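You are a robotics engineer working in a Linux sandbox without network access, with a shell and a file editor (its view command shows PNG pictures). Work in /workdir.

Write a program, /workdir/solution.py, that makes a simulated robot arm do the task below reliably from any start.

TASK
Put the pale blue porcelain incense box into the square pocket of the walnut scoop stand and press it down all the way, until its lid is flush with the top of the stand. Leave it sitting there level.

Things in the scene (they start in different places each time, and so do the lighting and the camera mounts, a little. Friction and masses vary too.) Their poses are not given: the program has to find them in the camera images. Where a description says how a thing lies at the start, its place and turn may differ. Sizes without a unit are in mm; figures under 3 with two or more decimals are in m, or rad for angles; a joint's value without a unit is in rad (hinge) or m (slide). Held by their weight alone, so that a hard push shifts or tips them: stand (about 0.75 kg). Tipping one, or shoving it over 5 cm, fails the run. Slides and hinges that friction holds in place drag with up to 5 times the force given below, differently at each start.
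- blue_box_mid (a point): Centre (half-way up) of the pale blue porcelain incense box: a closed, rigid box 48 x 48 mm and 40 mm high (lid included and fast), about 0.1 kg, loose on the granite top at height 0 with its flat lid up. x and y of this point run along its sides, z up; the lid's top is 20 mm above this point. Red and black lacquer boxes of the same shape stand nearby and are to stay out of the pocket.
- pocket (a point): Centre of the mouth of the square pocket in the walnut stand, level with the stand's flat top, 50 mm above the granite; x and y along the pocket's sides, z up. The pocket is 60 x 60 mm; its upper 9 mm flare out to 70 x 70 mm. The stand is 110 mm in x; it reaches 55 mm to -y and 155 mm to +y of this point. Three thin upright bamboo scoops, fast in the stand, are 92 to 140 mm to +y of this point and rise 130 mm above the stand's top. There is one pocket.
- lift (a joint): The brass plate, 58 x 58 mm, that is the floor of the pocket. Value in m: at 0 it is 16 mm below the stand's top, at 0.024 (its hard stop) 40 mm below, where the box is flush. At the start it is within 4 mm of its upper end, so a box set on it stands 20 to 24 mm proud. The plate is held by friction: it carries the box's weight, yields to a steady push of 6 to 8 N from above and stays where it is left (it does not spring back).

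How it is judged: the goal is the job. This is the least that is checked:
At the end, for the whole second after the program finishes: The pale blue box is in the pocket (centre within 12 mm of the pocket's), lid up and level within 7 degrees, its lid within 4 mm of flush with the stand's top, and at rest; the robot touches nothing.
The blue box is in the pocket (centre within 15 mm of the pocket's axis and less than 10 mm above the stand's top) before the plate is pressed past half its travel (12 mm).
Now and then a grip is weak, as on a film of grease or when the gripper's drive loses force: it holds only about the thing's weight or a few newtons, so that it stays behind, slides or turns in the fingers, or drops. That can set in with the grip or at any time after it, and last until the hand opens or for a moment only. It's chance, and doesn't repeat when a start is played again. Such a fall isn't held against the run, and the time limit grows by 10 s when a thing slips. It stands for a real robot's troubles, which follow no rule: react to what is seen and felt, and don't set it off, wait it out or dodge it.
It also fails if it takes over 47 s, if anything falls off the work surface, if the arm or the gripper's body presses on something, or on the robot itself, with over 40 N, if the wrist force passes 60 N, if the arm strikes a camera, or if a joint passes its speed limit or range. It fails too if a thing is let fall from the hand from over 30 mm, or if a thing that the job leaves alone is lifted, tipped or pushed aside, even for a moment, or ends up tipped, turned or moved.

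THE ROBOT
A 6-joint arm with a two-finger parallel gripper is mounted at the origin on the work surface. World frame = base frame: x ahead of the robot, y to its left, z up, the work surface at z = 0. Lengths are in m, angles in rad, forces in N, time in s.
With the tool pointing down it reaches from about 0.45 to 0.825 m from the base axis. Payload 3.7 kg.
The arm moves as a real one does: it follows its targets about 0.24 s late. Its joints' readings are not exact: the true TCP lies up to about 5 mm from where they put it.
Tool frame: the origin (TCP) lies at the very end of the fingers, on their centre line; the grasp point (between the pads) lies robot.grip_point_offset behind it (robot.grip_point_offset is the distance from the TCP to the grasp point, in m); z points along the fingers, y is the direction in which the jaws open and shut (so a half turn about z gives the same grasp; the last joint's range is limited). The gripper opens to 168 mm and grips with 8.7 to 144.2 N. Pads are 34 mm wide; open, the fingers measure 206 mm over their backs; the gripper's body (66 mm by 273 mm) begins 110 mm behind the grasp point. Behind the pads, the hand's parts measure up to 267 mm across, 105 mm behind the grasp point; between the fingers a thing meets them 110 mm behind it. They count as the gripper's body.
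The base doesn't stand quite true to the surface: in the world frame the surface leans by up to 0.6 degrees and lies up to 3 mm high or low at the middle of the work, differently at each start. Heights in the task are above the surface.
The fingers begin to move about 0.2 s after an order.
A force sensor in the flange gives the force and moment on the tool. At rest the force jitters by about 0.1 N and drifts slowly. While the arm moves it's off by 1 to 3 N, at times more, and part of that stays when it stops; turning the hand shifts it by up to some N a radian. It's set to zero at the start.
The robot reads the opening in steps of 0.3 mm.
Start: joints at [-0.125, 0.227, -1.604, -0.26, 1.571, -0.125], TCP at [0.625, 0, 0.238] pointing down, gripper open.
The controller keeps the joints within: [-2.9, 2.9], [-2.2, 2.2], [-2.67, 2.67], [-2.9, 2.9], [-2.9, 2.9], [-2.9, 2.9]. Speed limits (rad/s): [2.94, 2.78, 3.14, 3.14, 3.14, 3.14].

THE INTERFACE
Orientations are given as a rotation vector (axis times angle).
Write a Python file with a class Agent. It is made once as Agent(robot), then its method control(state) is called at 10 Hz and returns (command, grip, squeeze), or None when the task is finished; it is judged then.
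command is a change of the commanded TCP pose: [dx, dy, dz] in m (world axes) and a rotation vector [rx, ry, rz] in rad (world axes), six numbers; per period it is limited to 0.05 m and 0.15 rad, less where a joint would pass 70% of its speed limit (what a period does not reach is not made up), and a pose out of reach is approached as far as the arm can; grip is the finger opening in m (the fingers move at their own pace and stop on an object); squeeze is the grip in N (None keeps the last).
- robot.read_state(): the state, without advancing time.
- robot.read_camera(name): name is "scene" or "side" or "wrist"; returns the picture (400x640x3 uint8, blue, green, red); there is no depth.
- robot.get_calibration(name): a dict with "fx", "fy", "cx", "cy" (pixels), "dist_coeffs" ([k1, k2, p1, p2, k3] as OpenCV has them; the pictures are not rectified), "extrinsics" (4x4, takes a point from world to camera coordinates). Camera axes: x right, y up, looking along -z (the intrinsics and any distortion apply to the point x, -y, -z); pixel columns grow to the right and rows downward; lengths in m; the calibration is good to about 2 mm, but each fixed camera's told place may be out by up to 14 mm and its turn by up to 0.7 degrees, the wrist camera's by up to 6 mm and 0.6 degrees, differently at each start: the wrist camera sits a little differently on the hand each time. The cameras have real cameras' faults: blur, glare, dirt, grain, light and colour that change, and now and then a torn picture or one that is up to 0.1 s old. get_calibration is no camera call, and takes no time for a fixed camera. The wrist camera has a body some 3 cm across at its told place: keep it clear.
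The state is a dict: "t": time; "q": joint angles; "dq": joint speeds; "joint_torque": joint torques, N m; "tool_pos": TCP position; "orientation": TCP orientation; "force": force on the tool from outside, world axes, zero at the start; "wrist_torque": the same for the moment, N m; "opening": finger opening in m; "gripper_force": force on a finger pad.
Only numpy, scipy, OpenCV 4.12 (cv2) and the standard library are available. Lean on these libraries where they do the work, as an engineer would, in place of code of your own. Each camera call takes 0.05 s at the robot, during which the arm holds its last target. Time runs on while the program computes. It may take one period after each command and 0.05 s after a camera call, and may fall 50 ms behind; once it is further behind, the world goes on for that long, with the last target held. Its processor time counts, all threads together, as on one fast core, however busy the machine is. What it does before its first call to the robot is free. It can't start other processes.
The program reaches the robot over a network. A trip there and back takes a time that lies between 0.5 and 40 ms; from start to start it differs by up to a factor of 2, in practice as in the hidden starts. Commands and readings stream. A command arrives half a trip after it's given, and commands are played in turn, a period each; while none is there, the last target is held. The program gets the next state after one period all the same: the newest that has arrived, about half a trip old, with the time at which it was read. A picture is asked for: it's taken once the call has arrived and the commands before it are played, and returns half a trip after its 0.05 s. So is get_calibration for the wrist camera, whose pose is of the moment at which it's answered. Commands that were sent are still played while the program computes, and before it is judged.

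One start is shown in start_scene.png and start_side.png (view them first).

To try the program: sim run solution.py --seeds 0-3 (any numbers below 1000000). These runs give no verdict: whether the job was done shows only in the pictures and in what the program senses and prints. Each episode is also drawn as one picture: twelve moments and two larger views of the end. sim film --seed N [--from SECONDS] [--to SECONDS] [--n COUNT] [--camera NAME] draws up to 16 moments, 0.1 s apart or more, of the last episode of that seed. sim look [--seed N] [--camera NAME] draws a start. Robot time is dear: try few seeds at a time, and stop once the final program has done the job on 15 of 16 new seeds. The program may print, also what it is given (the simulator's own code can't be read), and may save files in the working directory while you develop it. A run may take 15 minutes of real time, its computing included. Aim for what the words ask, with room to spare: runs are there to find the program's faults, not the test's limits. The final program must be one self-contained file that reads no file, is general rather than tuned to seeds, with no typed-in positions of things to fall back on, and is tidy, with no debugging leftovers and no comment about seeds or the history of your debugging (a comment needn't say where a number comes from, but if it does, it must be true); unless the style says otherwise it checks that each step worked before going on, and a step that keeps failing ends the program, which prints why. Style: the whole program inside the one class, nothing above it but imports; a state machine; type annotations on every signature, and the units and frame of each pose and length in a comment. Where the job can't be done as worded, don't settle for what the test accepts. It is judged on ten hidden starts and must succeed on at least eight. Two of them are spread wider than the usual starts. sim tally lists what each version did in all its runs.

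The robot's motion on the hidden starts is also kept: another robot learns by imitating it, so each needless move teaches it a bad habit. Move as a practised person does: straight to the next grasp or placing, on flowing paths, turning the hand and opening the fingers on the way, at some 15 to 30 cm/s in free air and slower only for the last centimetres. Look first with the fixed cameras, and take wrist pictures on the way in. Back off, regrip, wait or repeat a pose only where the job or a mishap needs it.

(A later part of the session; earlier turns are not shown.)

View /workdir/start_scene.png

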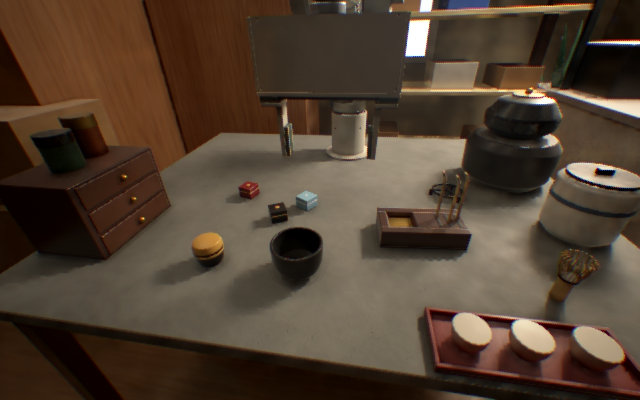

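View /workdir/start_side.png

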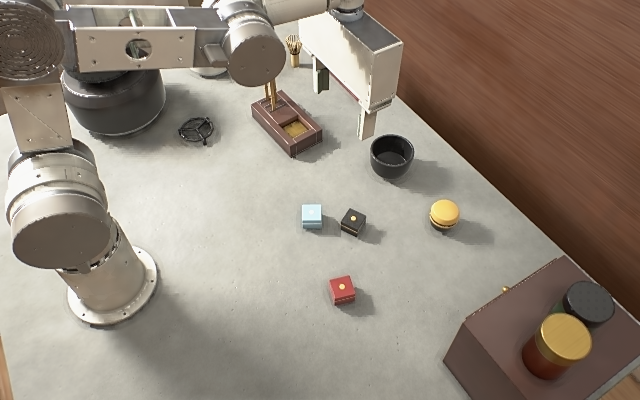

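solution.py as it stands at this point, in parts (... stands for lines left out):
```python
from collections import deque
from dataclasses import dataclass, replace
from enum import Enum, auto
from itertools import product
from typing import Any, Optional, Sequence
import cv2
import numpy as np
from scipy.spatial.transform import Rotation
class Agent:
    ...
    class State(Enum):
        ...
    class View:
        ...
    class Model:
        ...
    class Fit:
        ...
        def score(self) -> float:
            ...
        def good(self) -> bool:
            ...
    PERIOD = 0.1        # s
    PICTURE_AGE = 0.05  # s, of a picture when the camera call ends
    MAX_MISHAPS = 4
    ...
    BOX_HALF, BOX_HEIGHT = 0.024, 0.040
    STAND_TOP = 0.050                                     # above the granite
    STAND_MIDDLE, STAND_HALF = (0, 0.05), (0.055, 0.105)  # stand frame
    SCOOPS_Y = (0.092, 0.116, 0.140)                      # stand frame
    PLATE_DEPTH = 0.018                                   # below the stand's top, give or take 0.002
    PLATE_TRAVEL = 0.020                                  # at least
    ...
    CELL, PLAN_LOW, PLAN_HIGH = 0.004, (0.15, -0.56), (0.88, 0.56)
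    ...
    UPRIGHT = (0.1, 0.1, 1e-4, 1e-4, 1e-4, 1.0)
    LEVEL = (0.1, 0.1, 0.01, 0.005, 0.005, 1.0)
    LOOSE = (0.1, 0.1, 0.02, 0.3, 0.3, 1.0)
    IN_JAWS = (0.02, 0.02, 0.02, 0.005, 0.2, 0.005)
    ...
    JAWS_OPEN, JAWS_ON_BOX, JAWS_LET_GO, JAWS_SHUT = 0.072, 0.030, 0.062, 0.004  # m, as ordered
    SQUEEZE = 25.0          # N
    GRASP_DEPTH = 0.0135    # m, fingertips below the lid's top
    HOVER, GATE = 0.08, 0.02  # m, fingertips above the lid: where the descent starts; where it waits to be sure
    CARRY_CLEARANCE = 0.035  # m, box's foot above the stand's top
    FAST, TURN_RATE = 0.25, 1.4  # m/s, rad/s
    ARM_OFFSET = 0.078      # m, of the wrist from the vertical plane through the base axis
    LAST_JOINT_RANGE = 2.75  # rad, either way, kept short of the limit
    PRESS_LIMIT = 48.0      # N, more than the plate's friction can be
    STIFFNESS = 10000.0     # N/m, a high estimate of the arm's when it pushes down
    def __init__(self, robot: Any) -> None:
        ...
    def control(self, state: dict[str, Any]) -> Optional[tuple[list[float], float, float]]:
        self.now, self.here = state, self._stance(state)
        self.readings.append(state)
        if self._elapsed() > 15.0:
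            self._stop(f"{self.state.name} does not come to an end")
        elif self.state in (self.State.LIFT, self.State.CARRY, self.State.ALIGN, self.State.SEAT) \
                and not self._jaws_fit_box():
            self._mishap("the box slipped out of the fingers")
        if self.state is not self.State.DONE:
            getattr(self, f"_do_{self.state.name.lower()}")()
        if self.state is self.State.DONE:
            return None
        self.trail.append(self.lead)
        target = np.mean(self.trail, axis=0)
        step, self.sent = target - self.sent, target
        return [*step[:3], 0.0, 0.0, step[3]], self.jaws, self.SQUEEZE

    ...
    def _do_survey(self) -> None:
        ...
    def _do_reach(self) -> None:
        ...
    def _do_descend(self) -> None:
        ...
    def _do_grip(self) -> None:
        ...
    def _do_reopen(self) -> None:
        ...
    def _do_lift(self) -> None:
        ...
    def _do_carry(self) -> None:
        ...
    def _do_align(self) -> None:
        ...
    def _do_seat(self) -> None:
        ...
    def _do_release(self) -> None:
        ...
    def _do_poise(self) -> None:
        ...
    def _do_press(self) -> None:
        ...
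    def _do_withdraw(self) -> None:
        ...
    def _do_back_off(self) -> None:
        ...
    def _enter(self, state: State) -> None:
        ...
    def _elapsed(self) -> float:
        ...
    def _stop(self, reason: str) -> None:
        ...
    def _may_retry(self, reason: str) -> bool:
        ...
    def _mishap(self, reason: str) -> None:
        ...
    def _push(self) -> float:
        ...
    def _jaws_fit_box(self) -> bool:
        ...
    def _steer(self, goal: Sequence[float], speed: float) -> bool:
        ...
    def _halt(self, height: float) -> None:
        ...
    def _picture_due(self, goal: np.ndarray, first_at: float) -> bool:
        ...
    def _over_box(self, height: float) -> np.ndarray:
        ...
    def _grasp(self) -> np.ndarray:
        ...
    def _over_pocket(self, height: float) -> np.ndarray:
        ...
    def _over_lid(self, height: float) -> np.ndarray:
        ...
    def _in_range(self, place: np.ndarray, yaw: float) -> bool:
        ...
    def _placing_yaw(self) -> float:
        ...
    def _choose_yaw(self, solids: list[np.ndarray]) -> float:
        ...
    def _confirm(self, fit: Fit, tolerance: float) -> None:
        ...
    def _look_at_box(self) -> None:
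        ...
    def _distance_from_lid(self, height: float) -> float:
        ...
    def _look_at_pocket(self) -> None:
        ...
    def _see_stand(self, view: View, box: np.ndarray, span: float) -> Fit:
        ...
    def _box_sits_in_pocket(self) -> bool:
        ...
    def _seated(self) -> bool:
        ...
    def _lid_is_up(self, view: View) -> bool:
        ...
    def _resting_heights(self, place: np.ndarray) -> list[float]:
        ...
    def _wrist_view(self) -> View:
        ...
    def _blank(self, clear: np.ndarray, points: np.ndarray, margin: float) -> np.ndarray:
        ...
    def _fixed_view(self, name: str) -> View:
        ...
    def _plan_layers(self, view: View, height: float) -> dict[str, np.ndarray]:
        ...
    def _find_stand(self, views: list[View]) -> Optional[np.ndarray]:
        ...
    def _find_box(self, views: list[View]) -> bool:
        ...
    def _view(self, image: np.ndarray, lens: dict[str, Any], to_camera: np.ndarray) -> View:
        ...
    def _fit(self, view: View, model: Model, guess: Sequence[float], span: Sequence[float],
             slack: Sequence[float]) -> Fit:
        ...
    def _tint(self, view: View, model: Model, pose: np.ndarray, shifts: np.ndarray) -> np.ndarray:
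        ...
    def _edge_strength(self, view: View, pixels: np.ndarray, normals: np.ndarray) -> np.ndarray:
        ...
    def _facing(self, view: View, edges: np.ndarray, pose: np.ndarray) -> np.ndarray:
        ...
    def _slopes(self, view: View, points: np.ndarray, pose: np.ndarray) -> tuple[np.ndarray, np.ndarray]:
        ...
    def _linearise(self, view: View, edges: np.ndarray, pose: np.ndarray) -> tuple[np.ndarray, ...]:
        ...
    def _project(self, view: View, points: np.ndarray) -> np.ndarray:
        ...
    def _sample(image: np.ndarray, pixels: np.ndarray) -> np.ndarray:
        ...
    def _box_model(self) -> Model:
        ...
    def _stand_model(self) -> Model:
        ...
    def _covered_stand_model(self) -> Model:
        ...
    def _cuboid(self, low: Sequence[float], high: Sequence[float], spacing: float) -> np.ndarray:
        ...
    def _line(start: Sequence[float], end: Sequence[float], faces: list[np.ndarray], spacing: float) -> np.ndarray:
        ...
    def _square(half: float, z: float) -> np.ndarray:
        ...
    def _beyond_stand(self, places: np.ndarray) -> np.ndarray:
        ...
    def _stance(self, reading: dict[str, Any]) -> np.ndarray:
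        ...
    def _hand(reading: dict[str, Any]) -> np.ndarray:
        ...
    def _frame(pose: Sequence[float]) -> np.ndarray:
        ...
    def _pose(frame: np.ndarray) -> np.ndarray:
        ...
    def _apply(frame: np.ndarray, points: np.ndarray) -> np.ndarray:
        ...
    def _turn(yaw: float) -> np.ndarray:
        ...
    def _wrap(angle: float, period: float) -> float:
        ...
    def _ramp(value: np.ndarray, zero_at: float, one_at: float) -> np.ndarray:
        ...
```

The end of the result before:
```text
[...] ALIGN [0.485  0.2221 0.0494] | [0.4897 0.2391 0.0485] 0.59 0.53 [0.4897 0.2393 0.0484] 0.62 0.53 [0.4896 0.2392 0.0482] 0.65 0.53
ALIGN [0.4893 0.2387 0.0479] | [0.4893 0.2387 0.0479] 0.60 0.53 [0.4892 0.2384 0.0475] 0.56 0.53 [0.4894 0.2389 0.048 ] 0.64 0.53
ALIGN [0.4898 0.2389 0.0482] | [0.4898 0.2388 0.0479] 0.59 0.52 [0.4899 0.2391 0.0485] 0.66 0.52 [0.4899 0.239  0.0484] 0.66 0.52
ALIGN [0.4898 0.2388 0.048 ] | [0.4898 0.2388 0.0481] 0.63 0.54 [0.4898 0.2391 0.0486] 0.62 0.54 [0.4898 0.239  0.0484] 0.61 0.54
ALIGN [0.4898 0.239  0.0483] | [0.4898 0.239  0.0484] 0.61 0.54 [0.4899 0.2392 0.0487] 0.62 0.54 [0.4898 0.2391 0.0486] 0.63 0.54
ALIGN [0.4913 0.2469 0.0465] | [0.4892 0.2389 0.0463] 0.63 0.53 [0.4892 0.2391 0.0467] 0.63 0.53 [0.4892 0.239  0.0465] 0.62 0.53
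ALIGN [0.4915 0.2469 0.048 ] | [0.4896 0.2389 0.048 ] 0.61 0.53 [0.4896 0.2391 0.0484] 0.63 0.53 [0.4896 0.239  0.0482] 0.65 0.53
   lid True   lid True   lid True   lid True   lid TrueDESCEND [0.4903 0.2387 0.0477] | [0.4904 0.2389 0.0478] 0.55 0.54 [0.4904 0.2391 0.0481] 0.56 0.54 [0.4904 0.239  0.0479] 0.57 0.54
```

```bash
cd /workdir; python3 - <<'E'
s=open('solution.py').read()
s=s.replace("""                and not self._jaws_fit_box():
            self._mishap("the box slipped""","""                and state["opening"] < 2 * self.BOX_HALF - 0.004:
            self._mishap("the box slipped""")
open('solution.py','w').write(s)
E
cat solution.py wrap.py > dev.py; sim run dev.py --seeds 0,2,3,5,11,13; python3 fits.py 1 6
```

View /workdir/m.png

```text
seed 0: ran (13.57 s, 0.27 s of it while the program computed)
  peaks (forces smoothed over 0.04 s; joint_speed as a share of its limit): {'wrist_N': 30.82, 'joint_speed': 0.41}
  printed:
    0.03 REACH [ 0.6246  0.0001  0.238  -0.    ] [ 0.604  -0.1807  0.04   -0.      0.      0.8249] [ 0.4847  0.0977  0.05    0.      0.     -0.259 ]
          box [ 0.6199 -0.1791  0.0447 -0.0002  0.0021  0.8258] 0.74 0.55
          box [ 0.6194 -0.1837  0.0392 -0.0003  0.0025  0.8361] 0.84 0.55
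          box [ 0.6212 -0.18    0.0409 -0.0005  0.0026  0.8221] 0.82 0.55
    3.29 LIFT [ 0.622  -0.1803  0.0286  0.8221]
          held [ 0.0001 -0.0012  0.0163  0.0005  0.0154  0.0013] 0.74 0.75
          held [-0.003  -0.0024  0.0119 -0.0004 -0.0437  0.0004] 0.67 0.75
          held [ 0.0001 -0.0012  0.0163  0.0006  0.016   0.0014] 0.74 0.75
          held [ 0.0001 -0.0023  0.0115  0.      0.2685  0.0008] 0.71 0.75
          stand [ 0.504   0.1048  0.0551  0.0001  0.0001 -0.2192] 0.42 0.62
          held [ 0.0001 -0.0012  0.0162  0.      0.0141  0.0014] 0.76 0.73
          stand [ 0.5085  0.0957  0.059   0.0001  0.0012 -0.2477] 0.70 0.53
          held [ 0.0002 -0.0013  0.0169  0.0006  0.0118  0.0017] 0.77 0.74
          stand [ 0.509   0.0961  0.0586  0.0008  0.0017 -0.2492] 0.73 0.51
    5.94 SEAT [0.4969 0.1024 0.0947 1.3363]
    7.53 RELEASE [0.5088 0.0967 0.0606 1.3199] push 9.7
          box [0.5109 0.0971 0.078  0.0046 0.0482 1.3401] 0.91 0.65
    8.93 PRESS [0.508  0.0966 0.0903 1.3199]
    11.53 WITHDRAW [0.5105 0.0968 0.0564 1.3199] push 21.7
    Done: the box is in the pocket, pressed 19 mm down to the stop.
    LOG L/14493465.pk
seed 2: ran (12.67 s, 0.27 s of it while the program computed)
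  peaks (forces smoothed over 0.04 s; joint_speed as a share of its limit): {'wrist_N': 30.01, 'joint_speed': 0.2}
  printed:
    0.02 REACH [ 0.6248  0.      0.2384 -0.    ] [ 0.6909 -0.1103  0.04    0.      0.     -0.0038] [ 0.5145  0.1826  0.05    0.     -0.     -0.2122]
          box [ 0.6786 -0.1243  0.0393 -0.0021  0.0006  0.0761] 0.62 0.57
          box [ 0.6791 -0.1238  0.0407 -0.0003 -0.0023  0.0448] 0.83 0.57
    3.10 LIFT [ 0.6797 -0.1239  0.028   0.045 ]
          held [-0.0007 -0.0012  0.0116 -0.      0.0256 -0.001 ] 0.84 0.69
          stand [ 0.5105  0.1717  0.0557  0.0009  0.0002 -0.1956] 0.41 0.53
          held [-0.0006 -0.0013  0.0118 -0.0006  0.0058 -0.0011] 0.85 0.64
          stand [ 0.5091  0.169   0.0524 -0.0016 -0.0002 -0.2084] 0.57 0.47
    5.38 SEAT [0.5212 0.1718 0.1104 1.3084]
    6.96 RELEASE [0.5093 0.1704 0.0593 1.3635] push 10.3
          box [ 0.5107  0.1696  0.0685 -0.0049  0.0155  1.356 ] 0.91 0.62
    8.34 PRESS [0.508  0.1701 0.0854 1.3635]
    10.64 WITHDRAW [0.5104 0.1706 0.0538 1.3635] push 22.5
    Done: the box is in the pocket, pressed 18 mm down to the stop.
    LOG L/14492386.pk
seed 3: ran (13.37 s, 0.23 s of it while the program computed)
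  peaks (forces smoothed over 0.04 s; joint_speed as a share of its limit): {'wrist_N': 31.37, 'joint_speed': 0.38}
  printed:
    0.02 REACH [ 0.6248  0.      0.2384 -0.    ] [ 0.5191 -0.2311  0.04   -0.     -0.      0.8951] [ 0.5692  0.1008  0.05   -0.      0.      0.0143]
          box [ 0.517  -0.2278  0.0385  0.0003  0.0028  0.8539] 0.86 0.60
          box [ 0.5174 -0.2283  0.0385  0.0002  0.0032  0.8631] 0.86 0.60
    3.48 LIFT [ 0.518  -0.2286  0.0265  0.8632]
          held [ 0.0003 -0.0002  0.0135  0.0016  0.0187  0.0026] 0.83 0.70
          stand [0.5684 0.1084 0.0543 0.0006 0.0008 0.0356] 0.56 0.64
          held [ 0.0007 -0.0001  0.0148  0.0007  0.004   0.0018] 0.81 0.76
          stand [ 0.568   0.105   0.0542 -0.001   0.0001  0.0329] 0.60 0.53
    5.87 SEAT [0.5683 0.0982 0.1076 1.5792]
    7.45 RELEASE [0.5691 0.1044 0.0581 1.6019] push 11.0
          box [ 0.5691  0.1057  0.0711 -0.0165  0.0375  1.6105] 0.93 0.71
    8.83 PRESS [0.5679 0.1044 0.0854 1.6019]
    11.33 WITHDRAW [0.5706 0.1045 0.0515 1.6019] push 23.6
    Done: the box is in the pocket, pressed 18 mm down to the stop.
    LOG L/14492674.pk
seed 5: ran (13.01 s, 0.19 s of it while the program computed)
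  peaks (forces smoothed over 0.04 s; joint_speed as a share of its limit): {'wrist_N': 31.16, 'joint_speed': 0.5}
  printed:
    0.03 REACH [ 0.6248  0.      0.2383 -0.    ] [ 0.5518 -0.0718  0.04   -0.      0.      1.0036] [ 0.5126  0.2481  0.05    0.      0.     -0.1077]
          box [ 0.5676 -0.0578  0.0413 -0.0009 -0.0009  1.0458] 0.63 0.62
          box [ 0.5683 -0.0568  0.0364  0.0004  0.0002  1.0345] 0.79 0.62
    3.17 LIFT [ 0.5688 -0.0569  0.0249  1.0344]
          held [-0.0001 -0.0023  0.0128  0.0016  0.0149  0.0004] 0.89 0.75
          stand [ 0.5227  0.2528  0.0513  0.0018 -0.0004 -0.1076] 0.56 0.65
          held [-0.0003 -0.0025  0.0123  0.0001  0.0099  0.0001] 0.90 0.76
          stand [ 0.5223  0.2508  0.053   0.0006 -0.0001 -0.1222] 0.70 0.52
    5.38 SEAT [0.5135 0.2406 0.1105 1.4534]
    6.97 RELEASE [0.521  0.2521 0.0597 1.4484] push 10.4
          box [ 0.523   0.2524  0.0709 -0.0089  0.0232  1.4503] 0.94 0.72
    8.37 PRESS [0.5199 0.2518 0.0857 1.4484]
    10.97 WITHDRAW [0.5226 0.2527 0.0548 1.4485] push 23.9
    Done: the box is in the pocket, pressed 20 mm down to the stop.
    LOG L/14492831.pk
seed 11: ran (15.23 s, 0.22 s of it while the program computed)
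  peaks (forces smoothed over 0.04 s; joint_speed as a share of its limit): {'wrist_N': 35.36, 'joint_speed': 0.39}
  printed:
    0.03 REACH [ 0.6248  0.      0.2384 -0.    ] [ 0.3402 -0.3592  0.04    0.     -0.      1.4056] [ 0.4852  0.2408  0.05    0.     -0.     -0.2471]
          box [ 0.3434 -0.3636  0.0358 -0.0014  0.0015  1.4595] 0.78 0.57
          box [ 0.3436 -0.365   0.0345 -0.0009  0.      1.4653] 0.86 0.57
    4.30 LIFT [ 0.344  -0.3654  0.0238  1.4652]
          held [-0.0004 -0.0032  0.0097 -0.0009 -0.0209  0.0009] 0.85 0.64
          stand [ 0.4907  0.2392  0.0484 -0.0001  0.0005 -0.2452] 0.58 0.54
          held [ 0.0018 -0.003   0.0122 -0.0005  0.0282  0.0021] 0.88 0.67
          stand [ 0.4901  0.2388  0.0476 -0.0003 -0.0002 -0.2475] 0.52 0.53
    7.70 SEAT [0.4816 0.2267 0.1112 1.3289]
    9.30 RELEASE [0.4879 0.2392 0.0547 1.3212] push 11.5
          box [ 0.4917  0.2407  0.0655 -0.012   0.0352  1.3188] 0.92 0.68
    10.69 PRESS [0.4869 0.2388 0.0807 1.3212]
    13.19 WITHDRAW [0.4896 0.2397 0.0492 1.3212] push 26.5
    Done: the box is in the pocket, pressed 20 mm down to the stop.
    LOG L/14500138.pk
seed 13: ran (12.67 s, 0.23 s of it while the program computed)
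  peaks (forces smoothed over 0.04 s; joint_speed as a share of its limit): {'wrist_N': 31.28, 'joint_speed': 0.33}
  printed:
    0.02 REACH [0.6248 0.     0.2383 0.    ] [0.4182 0.0245 0.04   0.     0.     0.9892] [ 0.4723  0.2041  0.05   -0.     -0.     -0.1237]
          box [ 0.4315  0.0207  0.0439 -0.0003  0.0028  0.9559] 0.86 0.61
          box [0.4317 0.0204 0.0437 0.0001 0.0015 0.9513] 0.88 0.62
    3.28 LIFT [0.4326 0.0203 0.0301 0.9517]
          held [-0.001  -0.0042  0.0138  0.0017  0.0249  0.0027] 0.88 0.77
          stand [ 0.4844  0.2046  0.0566  0.0012 -0.0005 -0.1246] 0.49 0.64
          held [-0.001  -0.0043  0.0133  0.0006  0.0103  0.003 ] 0.89 0.79
          stand [ 0.4843  0.2053  0.0569  0.0002  0.0004 -0.1302] 0.62 0.51
    5.07 SEAT [0.4732 0.1997 0.1064 1.4319]
    6.65 RELEASE [0.4812 0.2074 0.0623 1.4376] push 10.6
          box [ 0.4851  0.207   0.0768 -0.0223  0.0484  1.4556] 0.92 0.71
    8.03 PRESS [0.4802 0.2072 0.0883 1.4376]
    10.63 WITHDRAW [0.4823 0.2078 0.0541 1.4377] push 22.8
    Done: the box is in the pocket, pressed 19 mm down to the stop.
    LOG L/14500289.pk
seed 0 drawn, picture: /workdir/pics/film_29_0.png
seed 2 drawn, picture: /workdir/pics/film_29_2.png
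seed 3 drawn, picture: /workdir/pics/film_29_3.png
seed 5 drawn, picture: /workdir/pics/film_29_5.png
seed 11 drawn, picture: /workdir/pics/film_29_11.png
seed 13 drawn, picture: /workdir/pics/film_29_13.png
6 run
```

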